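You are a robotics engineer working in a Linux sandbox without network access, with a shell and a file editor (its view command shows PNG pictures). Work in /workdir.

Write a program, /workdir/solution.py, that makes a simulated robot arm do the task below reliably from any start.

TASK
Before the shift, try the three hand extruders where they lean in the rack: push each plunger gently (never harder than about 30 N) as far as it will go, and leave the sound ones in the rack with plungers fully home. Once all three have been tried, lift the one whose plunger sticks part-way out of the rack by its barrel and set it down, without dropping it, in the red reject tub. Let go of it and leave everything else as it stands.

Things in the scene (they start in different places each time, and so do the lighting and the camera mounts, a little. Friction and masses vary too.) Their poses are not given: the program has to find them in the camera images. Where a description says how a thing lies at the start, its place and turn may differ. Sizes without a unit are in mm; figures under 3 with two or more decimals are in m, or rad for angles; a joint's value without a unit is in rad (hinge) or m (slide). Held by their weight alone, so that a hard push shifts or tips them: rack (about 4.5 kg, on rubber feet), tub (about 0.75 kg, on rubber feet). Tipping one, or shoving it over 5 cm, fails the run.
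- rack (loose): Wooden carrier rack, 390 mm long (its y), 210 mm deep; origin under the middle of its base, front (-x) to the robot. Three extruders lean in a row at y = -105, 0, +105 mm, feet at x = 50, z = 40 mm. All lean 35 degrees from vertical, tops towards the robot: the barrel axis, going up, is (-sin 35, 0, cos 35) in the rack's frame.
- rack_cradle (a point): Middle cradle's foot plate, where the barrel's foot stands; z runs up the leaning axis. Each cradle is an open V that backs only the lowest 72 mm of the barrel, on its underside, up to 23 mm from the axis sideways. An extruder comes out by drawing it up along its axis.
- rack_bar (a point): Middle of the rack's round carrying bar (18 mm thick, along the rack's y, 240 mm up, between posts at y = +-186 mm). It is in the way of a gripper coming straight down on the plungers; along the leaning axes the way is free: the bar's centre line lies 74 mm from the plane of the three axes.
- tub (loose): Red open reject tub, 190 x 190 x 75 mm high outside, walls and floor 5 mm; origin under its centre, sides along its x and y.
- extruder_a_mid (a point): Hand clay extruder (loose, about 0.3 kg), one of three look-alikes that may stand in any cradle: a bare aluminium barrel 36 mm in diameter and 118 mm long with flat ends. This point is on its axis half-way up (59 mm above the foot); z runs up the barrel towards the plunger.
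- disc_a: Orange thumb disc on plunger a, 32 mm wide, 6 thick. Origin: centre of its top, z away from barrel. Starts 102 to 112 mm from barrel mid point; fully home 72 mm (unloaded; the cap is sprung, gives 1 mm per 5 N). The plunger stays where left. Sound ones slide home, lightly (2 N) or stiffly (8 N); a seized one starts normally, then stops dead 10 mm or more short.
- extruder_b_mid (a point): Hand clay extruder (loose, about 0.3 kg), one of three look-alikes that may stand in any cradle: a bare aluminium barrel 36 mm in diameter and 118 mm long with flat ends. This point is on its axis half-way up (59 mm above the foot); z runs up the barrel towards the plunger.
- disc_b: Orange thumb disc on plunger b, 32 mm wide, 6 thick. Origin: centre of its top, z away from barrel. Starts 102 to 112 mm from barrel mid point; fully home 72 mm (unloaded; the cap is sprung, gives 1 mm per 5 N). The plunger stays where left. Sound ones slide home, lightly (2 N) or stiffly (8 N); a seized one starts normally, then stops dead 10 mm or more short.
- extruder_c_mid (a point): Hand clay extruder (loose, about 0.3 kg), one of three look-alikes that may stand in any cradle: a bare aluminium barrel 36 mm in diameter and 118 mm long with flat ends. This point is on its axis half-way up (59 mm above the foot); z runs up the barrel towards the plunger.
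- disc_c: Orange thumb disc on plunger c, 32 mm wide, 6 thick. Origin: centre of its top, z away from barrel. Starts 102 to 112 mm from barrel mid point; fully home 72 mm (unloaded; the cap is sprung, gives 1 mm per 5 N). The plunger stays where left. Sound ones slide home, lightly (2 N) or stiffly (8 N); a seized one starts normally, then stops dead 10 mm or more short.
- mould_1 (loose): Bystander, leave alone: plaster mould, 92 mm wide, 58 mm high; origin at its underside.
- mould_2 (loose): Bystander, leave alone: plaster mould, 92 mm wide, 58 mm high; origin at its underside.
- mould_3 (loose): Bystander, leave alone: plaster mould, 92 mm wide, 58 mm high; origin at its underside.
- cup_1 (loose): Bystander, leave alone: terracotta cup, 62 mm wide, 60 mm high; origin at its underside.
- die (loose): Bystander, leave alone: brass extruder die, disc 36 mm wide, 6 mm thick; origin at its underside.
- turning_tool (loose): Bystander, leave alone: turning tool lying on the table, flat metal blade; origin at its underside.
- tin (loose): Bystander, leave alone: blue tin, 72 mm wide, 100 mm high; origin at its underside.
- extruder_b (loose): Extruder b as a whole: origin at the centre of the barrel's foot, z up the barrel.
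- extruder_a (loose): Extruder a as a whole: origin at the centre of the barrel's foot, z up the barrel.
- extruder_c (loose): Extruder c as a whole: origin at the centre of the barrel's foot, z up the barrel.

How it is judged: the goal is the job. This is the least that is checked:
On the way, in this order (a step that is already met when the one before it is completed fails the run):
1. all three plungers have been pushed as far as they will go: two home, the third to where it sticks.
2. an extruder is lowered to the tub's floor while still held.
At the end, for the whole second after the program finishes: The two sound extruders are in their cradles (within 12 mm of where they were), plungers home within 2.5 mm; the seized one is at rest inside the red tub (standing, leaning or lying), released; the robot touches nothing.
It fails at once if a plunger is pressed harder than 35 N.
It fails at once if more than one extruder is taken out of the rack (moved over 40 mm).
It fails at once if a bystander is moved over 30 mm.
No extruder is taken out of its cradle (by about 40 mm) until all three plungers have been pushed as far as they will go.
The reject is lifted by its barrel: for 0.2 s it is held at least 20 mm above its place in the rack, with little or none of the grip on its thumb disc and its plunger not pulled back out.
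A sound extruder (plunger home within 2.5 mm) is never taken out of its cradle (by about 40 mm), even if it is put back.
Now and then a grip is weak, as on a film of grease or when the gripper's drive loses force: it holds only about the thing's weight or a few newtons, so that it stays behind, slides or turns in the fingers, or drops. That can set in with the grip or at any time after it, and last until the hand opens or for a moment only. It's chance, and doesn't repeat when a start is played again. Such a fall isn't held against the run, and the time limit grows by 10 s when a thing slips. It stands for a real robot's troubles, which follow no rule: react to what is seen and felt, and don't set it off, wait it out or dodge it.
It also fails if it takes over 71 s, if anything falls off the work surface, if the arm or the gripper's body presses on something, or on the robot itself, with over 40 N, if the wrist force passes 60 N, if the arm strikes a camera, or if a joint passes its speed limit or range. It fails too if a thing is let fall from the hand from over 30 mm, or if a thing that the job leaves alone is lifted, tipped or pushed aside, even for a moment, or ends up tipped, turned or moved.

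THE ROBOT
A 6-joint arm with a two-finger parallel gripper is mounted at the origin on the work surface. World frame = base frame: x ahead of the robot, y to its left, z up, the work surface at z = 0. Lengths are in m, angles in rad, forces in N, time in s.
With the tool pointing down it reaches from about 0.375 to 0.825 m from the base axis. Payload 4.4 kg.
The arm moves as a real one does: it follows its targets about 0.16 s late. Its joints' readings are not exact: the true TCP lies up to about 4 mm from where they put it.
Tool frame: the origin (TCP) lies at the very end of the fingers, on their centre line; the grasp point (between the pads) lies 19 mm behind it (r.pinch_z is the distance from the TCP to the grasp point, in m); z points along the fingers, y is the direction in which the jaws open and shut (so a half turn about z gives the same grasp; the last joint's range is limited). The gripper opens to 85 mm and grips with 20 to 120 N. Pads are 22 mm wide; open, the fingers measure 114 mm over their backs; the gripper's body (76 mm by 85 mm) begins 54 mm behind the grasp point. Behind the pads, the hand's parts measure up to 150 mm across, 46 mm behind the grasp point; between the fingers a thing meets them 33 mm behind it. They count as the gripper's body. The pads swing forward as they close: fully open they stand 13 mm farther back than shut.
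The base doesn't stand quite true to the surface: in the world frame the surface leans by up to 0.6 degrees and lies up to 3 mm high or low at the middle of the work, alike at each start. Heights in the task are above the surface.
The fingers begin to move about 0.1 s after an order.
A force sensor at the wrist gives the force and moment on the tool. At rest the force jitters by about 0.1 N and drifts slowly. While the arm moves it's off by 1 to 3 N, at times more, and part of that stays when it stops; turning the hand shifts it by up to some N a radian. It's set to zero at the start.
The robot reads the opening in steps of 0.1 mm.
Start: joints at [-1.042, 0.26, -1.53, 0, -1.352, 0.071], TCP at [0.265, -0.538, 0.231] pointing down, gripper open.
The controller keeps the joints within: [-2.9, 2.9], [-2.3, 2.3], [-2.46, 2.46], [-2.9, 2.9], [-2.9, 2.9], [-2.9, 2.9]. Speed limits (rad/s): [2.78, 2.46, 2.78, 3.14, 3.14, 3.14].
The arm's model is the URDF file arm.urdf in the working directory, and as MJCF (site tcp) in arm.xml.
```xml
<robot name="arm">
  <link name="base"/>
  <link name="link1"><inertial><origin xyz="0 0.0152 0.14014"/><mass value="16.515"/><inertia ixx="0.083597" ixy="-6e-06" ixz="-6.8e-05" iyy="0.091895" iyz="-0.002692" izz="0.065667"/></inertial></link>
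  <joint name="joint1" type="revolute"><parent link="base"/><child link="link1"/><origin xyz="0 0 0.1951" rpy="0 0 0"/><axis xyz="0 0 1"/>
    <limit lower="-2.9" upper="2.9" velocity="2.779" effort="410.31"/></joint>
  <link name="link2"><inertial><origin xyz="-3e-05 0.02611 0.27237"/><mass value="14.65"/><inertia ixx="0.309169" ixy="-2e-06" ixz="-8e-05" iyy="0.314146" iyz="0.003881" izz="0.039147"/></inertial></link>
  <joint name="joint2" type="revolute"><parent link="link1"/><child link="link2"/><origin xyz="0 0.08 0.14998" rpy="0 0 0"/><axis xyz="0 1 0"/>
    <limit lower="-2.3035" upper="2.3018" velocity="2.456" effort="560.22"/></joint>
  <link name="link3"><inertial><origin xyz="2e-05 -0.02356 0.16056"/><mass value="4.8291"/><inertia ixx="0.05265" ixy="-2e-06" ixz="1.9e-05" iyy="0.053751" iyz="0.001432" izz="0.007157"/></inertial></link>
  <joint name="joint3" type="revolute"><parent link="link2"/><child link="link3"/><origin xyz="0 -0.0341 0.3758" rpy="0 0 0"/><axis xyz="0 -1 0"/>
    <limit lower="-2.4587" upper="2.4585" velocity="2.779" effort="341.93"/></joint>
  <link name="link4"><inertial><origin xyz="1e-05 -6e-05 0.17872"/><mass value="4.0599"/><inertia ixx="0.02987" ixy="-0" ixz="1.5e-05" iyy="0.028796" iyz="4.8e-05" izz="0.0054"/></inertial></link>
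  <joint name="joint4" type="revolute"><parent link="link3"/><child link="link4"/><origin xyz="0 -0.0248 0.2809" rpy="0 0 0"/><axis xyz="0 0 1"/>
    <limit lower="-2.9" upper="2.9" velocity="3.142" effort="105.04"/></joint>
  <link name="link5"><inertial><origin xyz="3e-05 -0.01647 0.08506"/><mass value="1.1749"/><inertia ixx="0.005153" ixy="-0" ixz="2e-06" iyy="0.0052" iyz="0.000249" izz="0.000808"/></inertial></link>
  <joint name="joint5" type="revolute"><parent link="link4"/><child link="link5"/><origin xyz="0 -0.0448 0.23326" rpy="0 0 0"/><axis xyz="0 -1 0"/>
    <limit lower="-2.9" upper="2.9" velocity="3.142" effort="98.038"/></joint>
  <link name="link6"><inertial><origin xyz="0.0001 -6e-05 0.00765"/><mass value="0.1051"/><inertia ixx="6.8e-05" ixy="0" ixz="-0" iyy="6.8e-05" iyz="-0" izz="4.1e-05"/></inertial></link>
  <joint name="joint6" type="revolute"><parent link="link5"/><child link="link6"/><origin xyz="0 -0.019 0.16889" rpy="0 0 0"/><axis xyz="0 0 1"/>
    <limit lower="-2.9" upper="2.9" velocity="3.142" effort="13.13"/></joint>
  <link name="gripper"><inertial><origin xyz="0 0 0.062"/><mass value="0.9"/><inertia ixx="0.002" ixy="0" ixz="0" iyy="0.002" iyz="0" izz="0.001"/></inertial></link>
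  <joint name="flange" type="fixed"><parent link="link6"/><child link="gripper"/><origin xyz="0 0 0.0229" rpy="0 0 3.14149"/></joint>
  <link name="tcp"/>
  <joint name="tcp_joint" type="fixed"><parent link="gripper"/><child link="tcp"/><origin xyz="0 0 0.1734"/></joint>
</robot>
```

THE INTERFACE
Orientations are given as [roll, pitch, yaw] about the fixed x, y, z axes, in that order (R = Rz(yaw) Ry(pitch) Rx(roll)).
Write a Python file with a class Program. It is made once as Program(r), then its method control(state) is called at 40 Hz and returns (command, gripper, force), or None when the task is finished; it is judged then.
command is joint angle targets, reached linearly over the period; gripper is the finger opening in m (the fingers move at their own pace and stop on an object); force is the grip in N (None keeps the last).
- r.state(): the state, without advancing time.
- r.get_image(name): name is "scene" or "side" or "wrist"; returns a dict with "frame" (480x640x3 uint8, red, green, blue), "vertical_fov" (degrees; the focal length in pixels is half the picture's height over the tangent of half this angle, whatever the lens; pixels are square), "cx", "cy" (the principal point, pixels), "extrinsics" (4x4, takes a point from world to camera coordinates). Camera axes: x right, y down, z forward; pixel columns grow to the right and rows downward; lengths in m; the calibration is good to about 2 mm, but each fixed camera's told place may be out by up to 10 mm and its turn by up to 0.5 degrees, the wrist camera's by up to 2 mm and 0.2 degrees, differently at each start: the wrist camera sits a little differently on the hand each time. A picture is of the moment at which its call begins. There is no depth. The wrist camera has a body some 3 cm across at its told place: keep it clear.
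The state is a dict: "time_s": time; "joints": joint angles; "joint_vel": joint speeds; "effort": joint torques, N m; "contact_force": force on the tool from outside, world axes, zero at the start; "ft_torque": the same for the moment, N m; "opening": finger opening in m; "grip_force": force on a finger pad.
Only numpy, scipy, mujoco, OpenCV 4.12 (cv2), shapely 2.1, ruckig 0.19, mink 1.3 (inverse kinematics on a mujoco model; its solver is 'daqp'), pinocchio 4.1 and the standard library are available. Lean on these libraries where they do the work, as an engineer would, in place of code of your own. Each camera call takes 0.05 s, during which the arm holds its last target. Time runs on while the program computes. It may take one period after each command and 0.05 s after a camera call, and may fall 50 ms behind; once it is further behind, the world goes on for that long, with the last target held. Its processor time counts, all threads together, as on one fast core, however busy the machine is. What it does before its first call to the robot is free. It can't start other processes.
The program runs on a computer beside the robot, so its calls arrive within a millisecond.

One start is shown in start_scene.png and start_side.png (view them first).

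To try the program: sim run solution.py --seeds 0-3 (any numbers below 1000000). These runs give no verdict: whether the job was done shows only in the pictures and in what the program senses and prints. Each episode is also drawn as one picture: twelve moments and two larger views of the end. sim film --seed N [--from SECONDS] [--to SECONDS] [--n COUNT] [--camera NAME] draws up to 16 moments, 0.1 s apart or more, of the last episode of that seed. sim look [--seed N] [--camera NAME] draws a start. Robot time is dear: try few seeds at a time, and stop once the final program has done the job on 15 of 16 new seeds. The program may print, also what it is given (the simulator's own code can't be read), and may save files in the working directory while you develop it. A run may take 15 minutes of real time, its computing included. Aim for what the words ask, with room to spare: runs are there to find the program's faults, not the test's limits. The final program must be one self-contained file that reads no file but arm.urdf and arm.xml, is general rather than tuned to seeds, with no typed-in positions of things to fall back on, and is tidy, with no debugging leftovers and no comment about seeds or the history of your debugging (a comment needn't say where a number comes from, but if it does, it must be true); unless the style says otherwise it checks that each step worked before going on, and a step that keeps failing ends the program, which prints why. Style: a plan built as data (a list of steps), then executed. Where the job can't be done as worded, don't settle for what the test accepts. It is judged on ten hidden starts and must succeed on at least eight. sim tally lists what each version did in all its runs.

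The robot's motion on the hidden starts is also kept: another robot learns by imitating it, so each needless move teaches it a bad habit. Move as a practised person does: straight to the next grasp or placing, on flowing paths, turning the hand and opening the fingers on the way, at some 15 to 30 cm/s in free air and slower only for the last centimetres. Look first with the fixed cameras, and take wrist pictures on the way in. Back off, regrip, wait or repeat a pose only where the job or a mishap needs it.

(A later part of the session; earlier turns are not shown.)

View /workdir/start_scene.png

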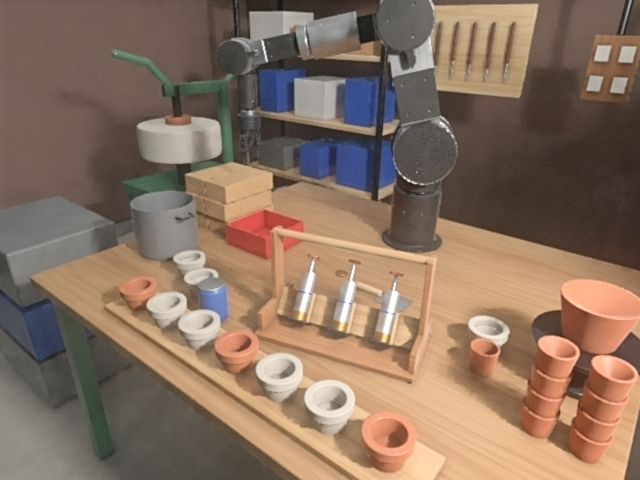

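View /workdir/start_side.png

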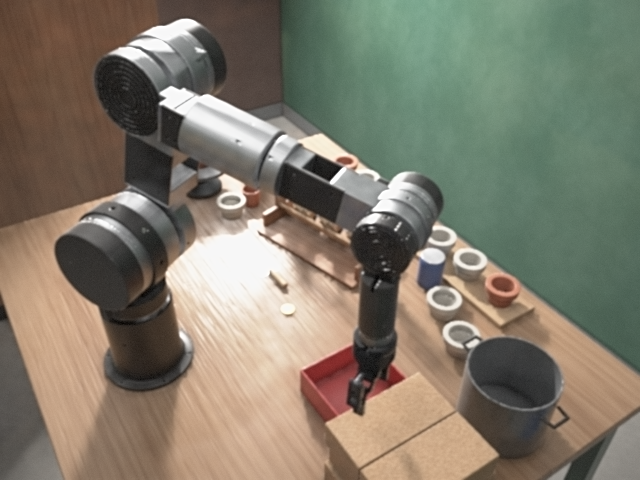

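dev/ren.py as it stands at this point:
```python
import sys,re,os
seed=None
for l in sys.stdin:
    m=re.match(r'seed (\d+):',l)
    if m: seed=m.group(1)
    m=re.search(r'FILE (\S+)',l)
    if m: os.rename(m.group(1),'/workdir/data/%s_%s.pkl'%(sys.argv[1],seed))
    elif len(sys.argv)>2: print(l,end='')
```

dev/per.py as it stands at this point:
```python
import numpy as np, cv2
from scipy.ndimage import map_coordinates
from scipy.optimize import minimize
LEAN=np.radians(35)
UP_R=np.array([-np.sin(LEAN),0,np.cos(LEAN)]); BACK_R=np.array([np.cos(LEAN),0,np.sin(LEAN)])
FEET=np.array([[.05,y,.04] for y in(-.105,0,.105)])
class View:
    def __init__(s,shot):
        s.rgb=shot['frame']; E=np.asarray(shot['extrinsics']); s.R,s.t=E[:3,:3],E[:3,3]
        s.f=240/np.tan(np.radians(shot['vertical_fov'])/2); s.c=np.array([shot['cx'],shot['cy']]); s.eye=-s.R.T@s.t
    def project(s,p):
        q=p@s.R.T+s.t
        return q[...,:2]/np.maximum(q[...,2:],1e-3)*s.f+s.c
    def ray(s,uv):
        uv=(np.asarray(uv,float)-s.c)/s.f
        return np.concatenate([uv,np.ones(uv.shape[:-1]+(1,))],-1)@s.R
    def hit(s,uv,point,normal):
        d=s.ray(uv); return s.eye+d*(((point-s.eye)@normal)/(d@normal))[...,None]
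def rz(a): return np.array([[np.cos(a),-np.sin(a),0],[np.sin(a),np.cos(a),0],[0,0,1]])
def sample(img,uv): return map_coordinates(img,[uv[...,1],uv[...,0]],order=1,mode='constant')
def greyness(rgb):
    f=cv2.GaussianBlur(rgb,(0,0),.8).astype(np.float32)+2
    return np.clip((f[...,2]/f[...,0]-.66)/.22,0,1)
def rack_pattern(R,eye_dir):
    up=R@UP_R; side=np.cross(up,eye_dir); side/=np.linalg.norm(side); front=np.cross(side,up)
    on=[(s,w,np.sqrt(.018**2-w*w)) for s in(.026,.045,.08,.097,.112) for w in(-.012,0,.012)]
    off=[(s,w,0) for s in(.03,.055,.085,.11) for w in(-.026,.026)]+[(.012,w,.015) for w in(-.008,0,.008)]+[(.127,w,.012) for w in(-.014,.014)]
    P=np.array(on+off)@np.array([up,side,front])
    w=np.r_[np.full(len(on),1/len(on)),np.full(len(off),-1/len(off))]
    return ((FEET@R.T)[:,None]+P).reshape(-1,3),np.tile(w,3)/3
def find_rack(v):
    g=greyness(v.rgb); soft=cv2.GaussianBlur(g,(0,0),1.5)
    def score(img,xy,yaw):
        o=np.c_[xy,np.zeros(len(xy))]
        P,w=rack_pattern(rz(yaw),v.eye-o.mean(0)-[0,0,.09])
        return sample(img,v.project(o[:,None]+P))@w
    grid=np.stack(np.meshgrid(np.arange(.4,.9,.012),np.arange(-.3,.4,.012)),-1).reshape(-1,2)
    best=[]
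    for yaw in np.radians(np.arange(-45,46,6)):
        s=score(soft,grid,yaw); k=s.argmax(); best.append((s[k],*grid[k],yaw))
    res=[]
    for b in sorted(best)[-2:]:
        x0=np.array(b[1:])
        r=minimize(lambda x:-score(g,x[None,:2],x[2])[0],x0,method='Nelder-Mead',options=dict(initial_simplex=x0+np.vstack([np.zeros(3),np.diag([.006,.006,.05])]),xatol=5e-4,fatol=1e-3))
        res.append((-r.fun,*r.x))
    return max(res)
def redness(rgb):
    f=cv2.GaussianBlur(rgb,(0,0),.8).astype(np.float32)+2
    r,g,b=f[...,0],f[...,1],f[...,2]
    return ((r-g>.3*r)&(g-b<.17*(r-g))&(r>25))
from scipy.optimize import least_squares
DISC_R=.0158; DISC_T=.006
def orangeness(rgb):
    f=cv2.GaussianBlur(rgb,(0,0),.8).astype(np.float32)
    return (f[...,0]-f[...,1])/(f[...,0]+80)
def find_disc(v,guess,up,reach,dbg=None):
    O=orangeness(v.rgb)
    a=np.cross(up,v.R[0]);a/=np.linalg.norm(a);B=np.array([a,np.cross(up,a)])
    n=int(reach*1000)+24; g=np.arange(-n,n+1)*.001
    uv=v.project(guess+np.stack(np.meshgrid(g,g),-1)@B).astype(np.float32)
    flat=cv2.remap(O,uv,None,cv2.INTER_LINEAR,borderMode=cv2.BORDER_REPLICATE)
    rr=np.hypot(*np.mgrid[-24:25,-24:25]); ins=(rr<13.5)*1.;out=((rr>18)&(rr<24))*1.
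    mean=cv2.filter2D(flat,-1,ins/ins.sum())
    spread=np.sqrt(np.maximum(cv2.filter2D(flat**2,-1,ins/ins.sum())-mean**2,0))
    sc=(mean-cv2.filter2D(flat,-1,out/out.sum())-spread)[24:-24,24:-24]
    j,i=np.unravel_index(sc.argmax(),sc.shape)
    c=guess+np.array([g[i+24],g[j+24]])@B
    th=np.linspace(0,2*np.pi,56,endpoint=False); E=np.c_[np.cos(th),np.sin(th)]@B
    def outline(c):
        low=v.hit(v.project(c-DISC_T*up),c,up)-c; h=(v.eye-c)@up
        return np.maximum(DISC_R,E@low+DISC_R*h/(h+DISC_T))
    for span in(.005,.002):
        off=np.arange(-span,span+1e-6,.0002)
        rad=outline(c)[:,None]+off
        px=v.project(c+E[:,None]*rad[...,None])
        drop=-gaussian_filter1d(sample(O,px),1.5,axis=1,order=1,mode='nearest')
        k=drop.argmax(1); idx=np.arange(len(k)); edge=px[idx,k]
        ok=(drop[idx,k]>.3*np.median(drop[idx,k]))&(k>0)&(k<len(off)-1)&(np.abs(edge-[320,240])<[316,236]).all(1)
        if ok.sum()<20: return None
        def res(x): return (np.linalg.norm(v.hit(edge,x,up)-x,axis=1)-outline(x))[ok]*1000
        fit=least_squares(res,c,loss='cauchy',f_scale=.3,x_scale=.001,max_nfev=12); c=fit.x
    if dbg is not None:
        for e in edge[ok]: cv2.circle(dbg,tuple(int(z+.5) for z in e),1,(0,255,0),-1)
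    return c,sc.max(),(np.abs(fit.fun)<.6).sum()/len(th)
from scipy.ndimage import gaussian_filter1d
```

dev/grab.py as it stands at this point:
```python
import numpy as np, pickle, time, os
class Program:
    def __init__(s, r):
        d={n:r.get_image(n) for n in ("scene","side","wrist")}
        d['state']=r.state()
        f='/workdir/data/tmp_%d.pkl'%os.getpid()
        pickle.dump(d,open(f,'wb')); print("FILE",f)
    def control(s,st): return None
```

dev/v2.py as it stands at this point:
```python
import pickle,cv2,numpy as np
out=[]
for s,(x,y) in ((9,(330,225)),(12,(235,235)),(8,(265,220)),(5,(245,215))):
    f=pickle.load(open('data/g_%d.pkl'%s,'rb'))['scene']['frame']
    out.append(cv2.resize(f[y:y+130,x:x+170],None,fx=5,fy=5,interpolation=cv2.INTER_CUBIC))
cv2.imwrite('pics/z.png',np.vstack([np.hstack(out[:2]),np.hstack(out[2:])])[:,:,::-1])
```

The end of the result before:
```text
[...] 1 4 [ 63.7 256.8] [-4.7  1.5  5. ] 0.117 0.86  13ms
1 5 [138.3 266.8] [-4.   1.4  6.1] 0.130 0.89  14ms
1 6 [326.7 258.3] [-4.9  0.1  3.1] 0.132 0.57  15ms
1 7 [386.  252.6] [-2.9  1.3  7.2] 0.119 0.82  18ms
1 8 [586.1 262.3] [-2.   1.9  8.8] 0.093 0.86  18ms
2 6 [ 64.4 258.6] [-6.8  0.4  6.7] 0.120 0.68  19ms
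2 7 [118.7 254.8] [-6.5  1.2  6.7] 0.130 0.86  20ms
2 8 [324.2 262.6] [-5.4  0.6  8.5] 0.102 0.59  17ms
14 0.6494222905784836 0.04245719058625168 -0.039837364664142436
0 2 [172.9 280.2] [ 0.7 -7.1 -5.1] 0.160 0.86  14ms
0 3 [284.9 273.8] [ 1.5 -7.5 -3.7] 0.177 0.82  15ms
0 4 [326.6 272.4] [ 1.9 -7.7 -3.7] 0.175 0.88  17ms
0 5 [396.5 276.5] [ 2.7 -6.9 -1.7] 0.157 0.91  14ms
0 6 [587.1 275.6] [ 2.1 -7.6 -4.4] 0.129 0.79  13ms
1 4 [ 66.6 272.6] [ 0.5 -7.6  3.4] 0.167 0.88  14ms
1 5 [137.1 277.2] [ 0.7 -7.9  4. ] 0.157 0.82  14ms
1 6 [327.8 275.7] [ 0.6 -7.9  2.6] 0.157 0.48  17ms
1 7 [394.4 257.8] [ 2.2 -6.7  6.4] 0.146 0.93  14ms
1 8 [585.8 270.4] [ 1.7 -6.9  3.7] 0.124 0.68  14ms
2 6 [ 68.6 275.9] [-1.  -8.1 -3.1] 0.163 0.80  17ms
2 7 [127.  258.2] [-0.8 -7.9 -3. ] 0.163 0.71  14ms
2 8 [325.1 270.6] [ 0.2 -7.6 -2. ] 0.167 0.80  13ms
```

```bash
cd /workdir; cat > solution.py <<'E'
"""Try three hand extruders in their rack and put the seized one in the red tub."""
from dataclasses import dataclass

import cv2
import mink
import mujoco
import numpy as np
from ruckig import InputParameter, Ruckig, Trajectory
from scipy.ndimage import gaussian_filter1d, map_coordinates
from scipy.optimize import brentq, least_squares, minimize
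from scipy.spatial.transform import Rotation
from shapely import MultiPoint

DT = 0.025
Z = np.array([0.0, 0.0, 1.0])

LEAN = np.radians(35)
RACK_UP = np.array([-np.sin(LEAN), 0, np.cos(LEAN)])
RACK_BACK = np.array([np.cos(LEAN), 0, np.sin(LEAN)])
RACK_FEET = np.array([[0.05, y, 0.04] for y in (-0.105, 0.0, 0.105)])
POST_Y = 0.186
BARREL_R, BARREL_LEN = 0.018, 0.118
DISC_R, DISC_THICK = 0.0158, 0.006
DISC_HOME, DISC_START = 0.131, 0.166
CAP_STIFFNESS = 5000.0
TUB_HALF, TUB_HEIGHT, TUB_WALL = 0.095, 0.075, 0.005

PAD_HALF = 0.011
THROAT = 0.052
ELBOW_LIMIT = 2.42
JAWS_OPEN, GRIP_FORCE = 0.056, 60.0
FAST, NEAR = 0.28, 0.12
HOVER = 0.187
PUSH_CEILING, PUSH_DONE = 25.0, 17.0


class StepFailed(Exception):
    pass


def rot_z(angle):
    return Rotation.from_euler("z", angle).as_matrix()


def tool_axes(pose):
    return Rotation.from_euler("xyz", [np.pi, pose[3], pose[4]]).as_matrix()


def wrap(angle):
    return (angle + np.pi) % (2 * np.pi) - np.pi


class View:
    def __init__(self, shot):
        world_to_camera = np.asarray(shot["extrinsics"])
        self.rgb = cv2.GaussianBlur(shot["frame"], (0, 0), 0.8).astype(np.float32)
        self.R, self.t = world_to_camera[:3, :3], world_to_camera[:3, 3]
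        self.focal = self.rgb.shape[0] / 2 / np.tan(np.radians(shot["vertical_fov"]) / 2)
        self.centre = np.array([shot["cx"], shot["cy"]])
        self.eye = -self.R.T @ self.t

    def project(self, points):
        local = points @ self.R.T + self.t
        return local[..., :2] / np.maximum(local[..., 2:], 1e-3) * self.focal + self.centre

    def hit(self, pixels, point, normal):
        flat = (pixels - self.centre) / self.focal
        rays = np.concatenate([flat, np.ones_like(flat[..., :1])], -1) @ self.R
        return self.eye + rays * (((point - self.eye) @ normal) / (rays @ normal))[..., None]

    def grey(self):
        return np.clip(((self.rgb[..., 2] + 2) / (self.rgb[..., 0] + 2) - 0.66) / 0.22, 0, 1)

    def orange(self):
        return (self.rgb[..., 0] - self.rgb[..., 1]) / (self.rgb[..., 0] + 80)

    def red(self):
        r, g, b = cv2.split(self.rgb)
        return (r - g > 0.3 * r) & (g - b < 0.2 * (r - g)) & (r > 22)


def sample(image, pixels):
    return map_coordinates(image, [pixels[..., 1], pixels[..., 0]], order=1)


def polish(cost, start, steps):
    simplex = start + np.vstack([np.zeros(len(steps)), np.diag(steps)])
    return minimize(cost, start, method="Nelder-Mead",
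                    options=dict(initial_simplex=simplex, xatol=1e-3, fatol=2e-3))


@dataclass
class Rack:
    origin: np.ndarray
    yaw: float

    @property
    def up(self):
        return rot_z(self.yaw) @ RACK_UP

    @property
    def back(self):
        return rot_z(self.yaw) @ RACK_BACK

    def world(self, points):
        return points @ rot_z(self.yaw).T + self.origin

    def local(self, points):
        return (points - self.origin) @ rot_z(self.yaw)

    def on_axis(self, cradle, along):
        return self.world(RACK_FEET[cradle] + along * RACK_UP)

    def along(self, point):
        return (self.local(point) - RACK_FEET[1]) @ RACK_UP


def find_rack(view):
    on = [(s, w, np.sqrt(BARREL_R ** 2 - w ** 2))
          for s in (0.026, 0.045, 0.08, 0.097, 0.112) for w in (-0.012, 0, 0.012)]
    off = ([(s, w, 0) for s in (0.03, 0.055, 0.085, 0.11) for w in (-0.026, 0.026)]
           + [(0.012, w, 0.015) for w in (-0.008, 0, 0.008)]
           + [(0.127, w, 0.012) for w in (-0.014, 0.014)])
    weights = np.tile([1 / len(on)] * len(on) + [-1 / len(off)] * len(off), 3) / 3

    def score(image, places, yaw):
        origins = np.c_[places, np.zeros(len(places))]
        turn = rot_z(yaw)
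        up = turn @ RACK_UP
        side = np.cross(up, view.eye - origins.mean(0))
        side /= np.linalg.norm(side)
        barrel = np.array(on + off) @ [up, side, np.cross(side, up)]
        points = ((RACK_FEET @ turn.T)[:, None] + barrel).reshape(-1, 3)
        return sample(image, view.project(origins[:, None] + points)) @ weights

    grey = view.grey()
    soft = cv2.GaussianBlur(grey, (0, 0), 1.5)
    grid = np.mgrid[0.38:0.84:0.012, -0.25:0.4:0.012].reshape(2, -1).T
    coarse = []
    for yaw in np.radians(np.arange(-42, 43, 7)):
        scores = score(soft, grid, yaw)
        coarse.append((scores.max(), *grid[scores.argmax()], yaw))
    best = min((polish(lambda x: -score(grey, x[None, :2], x[2])[0], np.array(start[1:]), [0.006, 0.006, 0.05])
                for start in sorted(coarse)[-3:]), key=lambda fit: fit.fun)
    if -best.fun < 0.25:
        raise StepFailed("the rack is not to be seen")
    return Rack(np.r_[best.x[:2], 0.0], best.x[2])


def find_tub(views):
    seen = []
    for view in views:
        mask = cv2.morphologyEx(view.red().astype(np.uint8), cv2.MORPH_OPEN, np.ones((3, 3)))
        count, labels, stats, middles = cv2.connectedComponentsWithStats(mask)
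        places = view.hit(middles, Z * TUB_HEIGHT / 2, Z)
        areas = stats[:, cv2.CC_STAT_AREA] * (np.linalg.norm(places[:, :2], axis=1) < 0.9)
        areas[0] = 0
        if areas.max() < 200:
            continue
        place = places[areas.argmax()]
        parts = (areas > 25) & (np.linalg.norm(places - place, axis=1) < 2.2 * TUB_HALF)
        hull = cv2.convexHull(cv2.findNonZero(parts[labels].astype(np.uint8)))[:, 0]
        seen.append((view, MultiPoint(hull).convex_hull.buffer(1.0, 1), place))
    if not seen:
        raise StepFailed("the red tub is not to be seen")
    box = np.array([[x, y, z] for x in (-TUB_HALF, TUB_HALF) for y in (-TUB_HALF, TUB_HALF)
                    for z in (0, TUB_HEIGHT)])

    def misfit(x):
        corners = box @ rot_z(x[2]).T + [x[0], x[1], 0]
        return np.mean([(red.difference(MultiPoint(view.project(corners)).convex_hull).area / red.area) ** 0.5
                        for view, red, _ in seen])

    middle = np.mean([place[:2] for _, _, place in seen], axis=0)
    best = min((polish(misfit, np.r_[middle, yaw], [0.015, 0.015, 0.2]) for yaw in (0, np.pi / 4)),
               key=lambda fit: fit.fun)
    if best.fun > 0.45:
        raise StepFailed("the red patch does not fit the tub")
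    return np.r_[best.x[:2], 0.0], best.x[2]


def find_disc(view, guess, up, reach, least_rim=0.45):
    orange = view.orange()
    first = np.cross(up, view.R[0])
    first /= np.linalg.norm(first)
    plane = np.array([first, np.cross(up, first)])
    rim = 24
    ticks = np.arange(-rim - round(reach * 1000), rim + round(reach * 1000) + 1) * 0.001
    pixels = view.project(guess + np.stack(np.meshgrid(ticks, ticks), -1) @ plane)
    flat = cv2.remap(orange, pixels.astype(np.float32), None, cv2.INTER_LINEAR, borderMode=cv2.BORDER_REPLICATE)
    radius = np.hypot(*np.mgrid[-rim:rim + 1, -rim:rim + 1])
    inner, outer = radius < 13.5, (radius > 18) & (radius < rim)
    mean = cv2.filter2D(flat, -1, inner / inner.sum())
    spread = np.sqrt(np.maximum(cv2.filter2D(flat ** 2, -1, inner / inner.sum()) - mean ** 2, 0))
    contrast = (mean - cv2.filter2D(flat, -1, outer / outer.sum()) - spread)[rim:-rim, rim:-rim]
    if contrast.max() < 0.025:
        return None
    row, column = np.unravel_index(contrast.argmax(), contrast.shape)
    centre = guess + ticks[[column + rim, row + rim]] @ plane

    angles = np.linspace(0, 2 * np.pi, 56, endpoint=False)
    spokes = np.c_[np.cos(angles), np.sin(angles)] @ plane

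    def outline(top):
        height = (view.eye - top) @ up
        shrink = height / (height + DISC_THICK)
        underside = view.eye + (top - DISC_THICK * up - view.eye) * shrink
        return np.maximum(DISC_R, spokes @ (underside - top) + DISC_R * shrink)

    for span in (0.005, 0.002):
        radii = outline(centre)[:, None] + np.arange(-span, span + 1e-6, 0.0002)
        pixels = view.project(centre + spokes[:, None] * radii[..., None])
        fall = -gaussian_filter1d(sample(orange, pixels), 1.5, axis=1, order=1, mode="nearest")
        peak, strength = fall.argmax(1), fall.max(1)
        edge = pixels[np.arange(len(peak)), peak]
        good = ((strength > 0.3 * np.median(strength)) & (peak > 0) & (peak < fall.shape[1] - 1)
                & (edge > 4).all(1) & (edge < np.array(orange.shape[::-1]) - 4).all(1))
        if good.mean() < least_rim:
            return None
        fit = least_squares(
            lambda top: 1000 * (np.linalg.norm(view.hit(edge, top, up) - top, axis=1) - outline(top))[good],
            centre, loss="cauchy", f_scale=0.3, x_scale=0.001, max_nfev=12)
        centre = fit.x
    return centre if (np.abs(fit.fun) < 0.6).sum() >= least_rim * len(angles) else None


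class Arm:
    def __init__(self):
        self.model = mujoco.MjModel.from_xml_path("arm.xml")
        self.model.jnt_range[:] += [0.015, -0.015]
        self.config = mink.Configuration(self.model)
        self.task = mink.FrameTask("tcp", "site", position_cost=1.0, orientation_cost=0.1)
        self.limits = [mink.ConfigurationLimit(self.model)]

    def pose(self, joints):
        self.config.update(joints)
        tcp = self.config.get_transform_frame_to_world("tcp", "site")
        angles = Rotation.from_matrix(tcp.rotation().as_matrix()).as_euler("xyz")
        return np.r_[tcp.translation(), angles[1:]]

    def solve(self, pose, joints, rounds=2, limited=True):
        self.config.update(joints)
        self.task.set_target(mink.SE3.from_rotation_and_translation(mink.SO3.from_matrix(tool_axes(pose)), pose[:3]))
        for _ in range(rounds):
            step = mink.solve_ik(self.config, [self.task], 1.0, "daqp", damping=1e-6,
                                 limits=self.limits if limited else [])
            self.config.integrate_inplace(step * min(1.0, 0.4 / max(np.abs(step).max(), 1e-9)), 1.0)
        return self.config.q

    def reachable_pitch(self, point, pitch, yaw):
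        joints = np.array([np.arctan2(point[1], point[0]), -0.3, -2.3, 0.0, -0.7, 0.0])
        for _ in range(4):
            joints = self.solve(np.r_[point, pitch, yaw], joints, 4, limited=False)
            excess = -joints[2] - ELBOW_LIMIT
            if excess < 0.003:
                break
            pitch += excess
        return pitch


class Stroke:
    def __init__(self, shift, speed, start):
        self.shift, self.start = shift, start
        self.length = max(np.linalg.norm(shift[:3]), 0.25 * np.abs(shift[3:]).max(), 1e-6)
        request = InputParameter(1)
        request.target_position = [self.length]
        request.max_velocity, request.max_acceleration, request.max_jerk = [speed], [0.9], [8.0]
        self.profile = Trajectory(1)
        Ruckig(1).calculate(request, self.profile)

    def done(self, time):
        time = np.clip(time - self.start, 0, self.profile.duration)
        return self.profile.at_time(time)[0][0] / self.length


class Program:
    def __init__(self, robot):
        self.arm = Arm()
        self.robot = robot
        self.state = robot.state()
        self.joints = np.array(self.state["joints"])
        self.base, self.strokes, self.clock = self.arm.pose(self.joints), [], 0.0
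        self.jaws, self.grip = self.state["opening"], 20.0
        self.forces = []
        self.discs, self.stops = {}, {}
        self.plan = [("survey",), ("try_plunger", 0), ("try_plunger", 1), ("try_plunger", 2),
                     ("single_out",), ("grip_barrel",), ("draw_out",), ("carry",), ("set_down",), ("let_go",)]
        self.commands = self.execute()

    def control(self, state):
        self.state = state
        self.forces = self.forces[-7:] + [np.array(state["contact_force"])]
        return next(self.commands, None)

    def execute(self):
        for name, *arguments in self.plan:
            self.step = name
            try:
                yield from getattr(self, name)(*arguments) or ()
            except StepFailed as why:
                print(f"Stopped at {name}: {why}")
                return

    # motion
    @property
    def goal(self):
        return self.base + sum(stroke.shift for stroke in self.strokes)

    @property
    def actual(self):
        return self.arm.pose(np.array(self.state["joints"]))

    def tick(self, periods=1):
        self.clock += periods * DT
        self.target = self.base + sum(stroke.shift * stroke.done(self.clock) for stroke in self.strokes)
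        self.joints = self.arm.solve(self.target, self.joints)
        yield self.joints, self.jaws, self.grip

    def head_for(self, pose, speed):
        stroke = Stroke(pose - self.goal, speed, self.clock)
        self.strokes.append(stroke)
        return stroke

    def follow(self, stroke, left=0.0):
        while (1 - stroke.done(self.clock)) * stroke.length > left + 1e-7:
            yield from self.tick()

    def move(self, pose, speed, left=0.0):
        yield from self.follow(self.head_for(pose, speed), left)

    def pause(self, seconds):
        for _ in range(round(seconds / DT)):
            yield from self.tick()

    def halt(self):
        self.base, self.strokes = self.target.copy(), []

    def glance(self):
        yield from self.tick(2)
        view = View(self.robot.get_image("wrist"))
        self.clock += DT
        return view

    def press(self, direction, speed, stiffness, ceiling, enough, travel, zero):
        """Creep along `direction` until it resists with `enough`."""
        start = self.goal[:3]
        while True:
            force = (zero - np.mean(self.forces[-2:], axis=0)) @ direction
            if force >= enough:
                self.halt()
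                return force
            if (self.goal[:3] - start) @ direction > travel:
                self.halt()
                return None
            lead = (self.goal[:3] - self.actual[:3]) @ direction
            room = (ceiling - max(force, 0.0)) / stiffness - lead
            self.base[:3] += direction * np.clip(room, 0.0, speed * DT)
            yield from self.tick()

    # steps
    def survey(self):
        scene, side = (View(self.robot.get_image(name)) for name in ("scene", "side"))
        self.rack = find_rack(scene)
        self.tub, self.tub_yaw = find_tub([scene, side])
        self.pitches = [self.arm.reachable_pitch(self.rack.on_axis(k, HOVER), -LEAN, self.rack.yaw) for k in range(3)]

    def rack_pose(self, cradle, along):
        point = self.discs.get(cradle, self.rack.on_axis(cradle, along))
        tilt = self.pitches[cradle] + LEAN
        point = point + (along - self.rack.along(point)) * self.rack.up - min(0.005, 0.03 * tilt) * self.rack.back
        return np.r_[point, self.pitches[cradle], self.rack.yaw]

    def note_disc(self, cradle, centre):
        self.discs[cradle] = centre
        cradles = sorted(self.discs)
        for _ in range(2):
            feet = np.array([self.discs[k] - self.rack.up * (self.discs[k][2] - RACK_FEET[k, 2]) / RACK_UP[2]
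                             for k in cradles])
            if len(cradles) == 3:
                row = feet[-1] - feet[0]
                self.rack.yaw = np.arctan2(-row[0], row[1])
        self.rack.origin = self.rack.origin + (feet - self.rack.world(RACK_FEET[cradles])).mean(0)

    def try_plunger(self, cradle):
        self.jaws = 0.0
        first = not self.discs
        approach = self.head_for(self.rack_pose(cradle, HOVER + 0.02 * first), FAST)
        yield from self.follow(approach, left=0.045)
        for _ in range(3):
            view = yield from self.glance()
            centre = find_disc(view, self.rack.on_axis(cradle, DISC_START), self.rack.up, 0.04 if first else 0.02)
            if centre is not None:
                break
            yield from self.pause(0.3)
        else:
            raise StepFailed(f"no thumb disc seen in cradle {cradle + 1}")
        self.note_disc(cradle, centre)
        tip = PAD_HALF * np.sin(self.pitches[cradle] + LEAN)
        yield from self.follow(approach, left=0.02)
        top = self.rack.along(centre)
        yield from self.move(self.rack_pose(cradle, top + tip + 0.005), NEAR)
        yield from self.follow(approach)
        up = self.rack.up
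        force = yield from self.press(-up, 0.035, CAP_STIFFNESS, PUSH_CEILING, PUSH_DONE, 0.062,
                                      np.mean(self.forces, axis=0))
        if force is None:
            raise StepFailed(f"the plunger in cradle {cradle + 1} was not felt")
        self.stops[cradle] = centre + up * ((self.actual[:3] - centre) @ up - tip + force / CAP_STIFFNESS)
        print(cradle, "top", top, "stop", self.rack.along(self.stops[cradle]), "tilt", np.degrees(self.pitches[cradle] + LEAN))
        if len(self.stops) < 3:
            yield from self.back_off(HOVER)

    def back_off(self, along):
        rise = along - self.rack.along(self.goal[:3])
        yield from self.move(self.goal + np.r_[rise * self.rack.up, 0, 0], FAST, left=rise - 0.012)

    def single_out(self):
        heights = np.array([self.rack.along(self.stops[k]) for k in range(3)])
        low, middle, high = np.sort(heights)
        print("heights", heights, "yaw", np.degrees(self.rack.yaw))
        if middle - low > 0.0045 or high - middle < 0.006 or abs(low - DISC_HOME) > 0.014:
            raise StepFailed(f"the plungers stop at {np.round(heights * 1000)} mm: not two home and one short")
        self.reject = int(heights.argmax())
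        self.rack.origin = self.rack.origin + ((low + middle) / 2 - DISC_HOME) * self.rack.up
        self.length = self.rack.along(self.stops[self.reject])

    def grip_barrel(self):
        self.hold = max(self.length - THROAT + 0.003, 0.096)
        grasp = self.rack_pose(self.reject, self.hold)
        if self.reject != 2:
            yield from self.back_off(self.length + 0.02)
            self.jaws = JAWS_OPEN
            yield from self.move(self.rack_pose(self.reject, self.length + 0.02), FAST, left=0.008)
        else:
            self.jaws = JAWS_OPEN
            yield from self.move(self.rack_pose(self.reject, self.length + 0.004), NEAR)
        for _ in range(40):
            if self.state["opening"] > 0.035:
                break
            yield from self.tick()
        yield from self.move(grasp, NEAR)
        yield from self.pause(0.1)
        self.jaws, self.grip = 0.0, GRIP_FORCE
        yield from self.pause(0.5)
        view = yield from self.glance()

    def draw_out(self):
        yield from self.move(self.goal + np.r_[0.09 * self.rack.up, 0, 0], 0.18, left=0.025)

    def carry(self):
        pitch = self.goal[3] + LEAN
        here, tub = self.rack.local(self.goal[:3]), self.rack.local(self.tub)
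        height = self.hold + TUB_HEIGHT + 0.04
        lane = -0.095
        yaw = np.arctan2(self.tub[1], self.tub[0])
        yield from self.move(np.r_[self.rack.world(np.array([lane, here[1], height])), pitch, self.rack.yaw], FAST, left=0.07)
        across = self.head_for(np.r_[self.rack.world(np.array([min(lane, tub[0]), tub[1], height])), pitch, self.rack.yaw], FAST)
        yield from self.follow(across, left=max(-POST_Y - tub[1], 0.0))
        yield from self.move(np.r_[self.tub[:2], self.goal[2], pitch, self.rack.yaw], FAST, left=0.03)
        yield from self.follow(across, left=0.03)
        view = yield from self.glance()

    def set_down(self):
        pose = self.goal
        pose[2] = self.rack.origin[2] + TUB_WALL + self.hold + 0.009
        yield from self.move(pose, 0.2)
        force = yield from self.press(-Z, 0.015, 10000.0, 25.0, 5.0, 0.025, np.mean(self.forces, axis=0))
        print("floor", force, self.actual[2] - pose[2] + 0.009)

    def let_go(self):
        self.jaws = JAWS_OPEN + 0.01
        yield from self.pause(0.3)
        yield from self.move(self.goal + [0, 0, self.length - self.hold + 0.03, 0, 0], 0.2)
        yield from self.pause(0.2)
        view = yield from self.glance()
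E
cat > dev/logwrap.py <<'E'

import pickle as _pk, os as _os
_P=Program
class _R:
    def __init__(s,r,o): s.r=r;s.o=o;s.pinch_z=r.pinch_z
    def state(s): return s.r.state()
    def get_image(s,n):
        im=s.r.get_image(n); s.o._pics.append((n,im,s.o.state,getattr(s.o,'step',None))); return im
class Program(_P):
    def __init__(s,r):
        s._pics=[];s._log=[];s._r=r
        super().__init__(_R(r,s))
    def hook(s,st,c): return c
    def control(s,st):
        try: c=super().control(st)
        except Exception:
            import traceback; traceback.print_exc(); print(traceback.format_exc()); c=None
        if c is not None: c=s.hook(st,c)
        s._log.append((st,c,getattr(s,'step',None),getattr(s,'target',None)))
        if c is None:
            f='/workdir/data/tmp_%d.pkl'%_os.getpid()
            k={a:getattr(s,a,None) for a in('tub','tub_yaw','discs','stops','hold','length','reject','pitches')}
            if hasattr(s,'rack'): k['rack']=(s.rack.origin,s.rack.yaw)
            _pk.dump(dict(log=s._log,pics=s._pics,**k),open(f,'wb')); print('FILE',f)
        return c
E
cat > dev/run.sh <<'E'
#!/bin/bash
cd /workdir; cat solution.py dev/logwrap.py $2 > dev/logged.py; sim run dev/logged.py --seeds $1 | python dev/ren.py r 1
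E
chmod +x dev/run.sh
cat > dev/t5.py <<'E'
import sys,pickle,time; sys.path.insert(0,'.')
from solution import *
ims=[];arm=Arm()
for i in range(24):
    d=pickle.load(open('data/g_%d.pkl'%i,'rb')); V=[View(d[n]) for n in('scene','side')]
    t=time.time();R=find_rack(V[0]);t1=time.time();c,a=find_tub(V);t2=time.time()
    ps=[np.degrees(arm.reachable_pitch(R.on_axis(k,HOVER),-LEAN,R.yaw)+LEAN) for k in range(3)]
    print(i,R.origin.round(3),round(np.degrees(R.yaw),1),c.round(3),round(np.degrees(a)),R.local(c).round(3),np.round(ps,1),'%.2f %.2f %.2f'%(t1-t,t2-t1,time.time()-t2))
    row=[]
    for v,n in zip(V,('scene','side')):
        im=d[n]['frame'].copy()
        for z in(0,.075): cv2.polylines(im,[np.int32(v.project(np.array([[1,1,0],[1,-1,0],[-1,-1,0],[-1,1,0]])*.095@rot_z(a).T+c+z*Z)+.5)],True,(0,255,0),1)
        u=np.int32(v.project(c+.04*Z));im=cv2.copyMakeBorder(im,80,80,80,80,0);row.append(im[u[1]+5:u[1]+155,u[0]:u[0]+160])
    ims.append(np.hstack(row))
cv2.imwrite('pics/z.png',np.vstack([np.hstack(ims[i*4:i*4+4]) for i in range(6)])[:,:,::-1])
E
python dev/t5.py
```

View /workdir/pics/z.png

```text
0 [0.53  0.143 0.   ] 9.4 [ 0.42  -0.178  0.   ] 103 [-0.161 -0.299  0.   ] [3.4 5.6 2. ] 0.21 0.05 0.00
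1 [0.526 0.03  0.   ] -1.7 [ 0.407 -0.337  0.   ] 100 [-0.108 -0.37   0.   ] [5.9 8.5 5.1] 0.21 0.04 0.00
2 [0.531 0.069 0.   ] -8.7 [ 0.467 -0.343  0.   ] -15 [-0.    -0.417  0.   ] [10.   6.5  0. ] 0.16 0.03 0.00
3 [0.461 0.135 0.   ] 5.4 [ 0.491 -0.301  0.   ] 77 [-0.011 -0.437  0.   ] [14.9 14.5  8. ] 0.16 0.04 0.00
4 [0.513 0.143 0.   ] -8.5 [ 0.43  -0.221  0.   ] 80 [-0.029 -0.372  0.   ] [11.8  4.6  0. ] 0.22 0.05 0.00
5 [0.612 0.09  0.   ] -11.3 [ 0.464 -0.339  0.   ] -14 [-0.062 -0.449  0.   ] [0. 0. 0.] 0.24 0.04 0.00
6 [0.585 0.013 0.   ] 2.2 [ 0.568 -0.333  0.   ] 85 [-0.031 -0.346  0.   ] [0. 0. 0.] 0.19 0.05 0.00
7 [0.564 0.115 0.   ] 6.9 [ 0.38  -0.161  0.   ] 8 [-0.215 -0.252  0.   ] [0.  1.9 0. ] 0.19 0.04 0.00
8 [0.521 0.103 0.   ] 2.9 [ 0.405 -0.376  0.   ] 87 [-0.14  -0.473  0.   ] [7.  8.  2.9] 0.18 0.04 0.00
9 [0.469 0.216 0.   ] 18.1 [ 0.416 -0.245  0.   ] 9 [-0.194 -0.422  0.   ] [ 8.2 10.   5.6] 0.20 0.07 0.00
10 [0.54  0.061 0.   ] -6.2 [ 0.485 -0.325  0.   ] 9 [-0.013 -0.389  0.   ] [7.6 6.1 0. ] 0.24 0.05 0.00
11 [0.487 0.139 0.   ] 1.9 [ 0.414 -0.215  0.   ] 109 [-0.085 -0.351  0.   ] [12.9 10.7  3. ] 0.22 0.06 0.00
12 [0.633 0.13  0.   ] 4.0 [ 0.534 -0.333  0.   ] 11 [-0.131 -0.455  0.   ] [0. 0. 0.] 0.24 0.06 0.00
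13 [0.489 0.038 0.   ] -15.7 [ 0.466 -0.358  0.   ] -2 [ 0.085 -0.387  0.   ] [16.8 11.3  1.7] 0.24 0.05 0.00
14 [0.649 0.043 0.   ] -2.1 [ 0.422 -0.245  0.   ] -4 [-0.217 -0.295  0.   ] [0. 0. 0.] 0.28 0.05 0.00
15 [0.603 0.058 0.   ] -15.5 [ 0.328 -0.284  0.   ] 103 [-0.174 -0.403  0.   ] [1.7 0.  0. ] 0.28 0.06 0.00
16 [0.589 0.214 0.   ] -4.5 [ 0.475 -0.285  0.   ] 80 [-0.074 -0.506  0.   ] [0. 0. 0.] 0.28 0.06 0.00
17 [0.595 0.071 0.   ] 2.5 [ 0.386 -0.356  0.   ] 14 [-0.228 -0.418  0.   ] [0. 0. 0.] 0.28 0.05 0.00
18 [0.555 0.179 0.   ] -0.2 [ 0.438 -0.179  0.   ] 93 [-0.116 -0.358  0.   ] [4.1 0.  0. ] 0.26 0.05 0.00
19 [0.539 0.153 0.   ] -1.7 [ 0.359 -0.329  0.   ] 2 [-0.166 -0.487  0.   ] [7.1 2.9 0. ] 0.18 0.05 0.00
20 [0.501 0.167 0.   ] 16.5 [ 0.381 -0.329  0.   ] 18 [-0.256 -0.442  0.   ] [4.  8.  6.1] 0.18 0.04 0.00
21 [0.457 0.044 0.   ] -7.3 [ 0.387 -0.307  0.   ] -13 [-0.025 -0.357  0.   ] [18.4 16.9  9.8] 0.22 0.04 0.00
22 [0.482 0.03  0.   ] -9.4 [ 0.319 -0.314  0.   ] 16 [-0.104 -0.366  0.   ] [15.5 13.9  6.7] 0.22 0.05 0.00
23 [0.467 0.148 0.   ] -2.0 [ 0.429 -0.336  0.   ] 78 [-0.021 -0.485  0.   ] [16.8 11.5  2. ] 0.22 0.05 0.00
```

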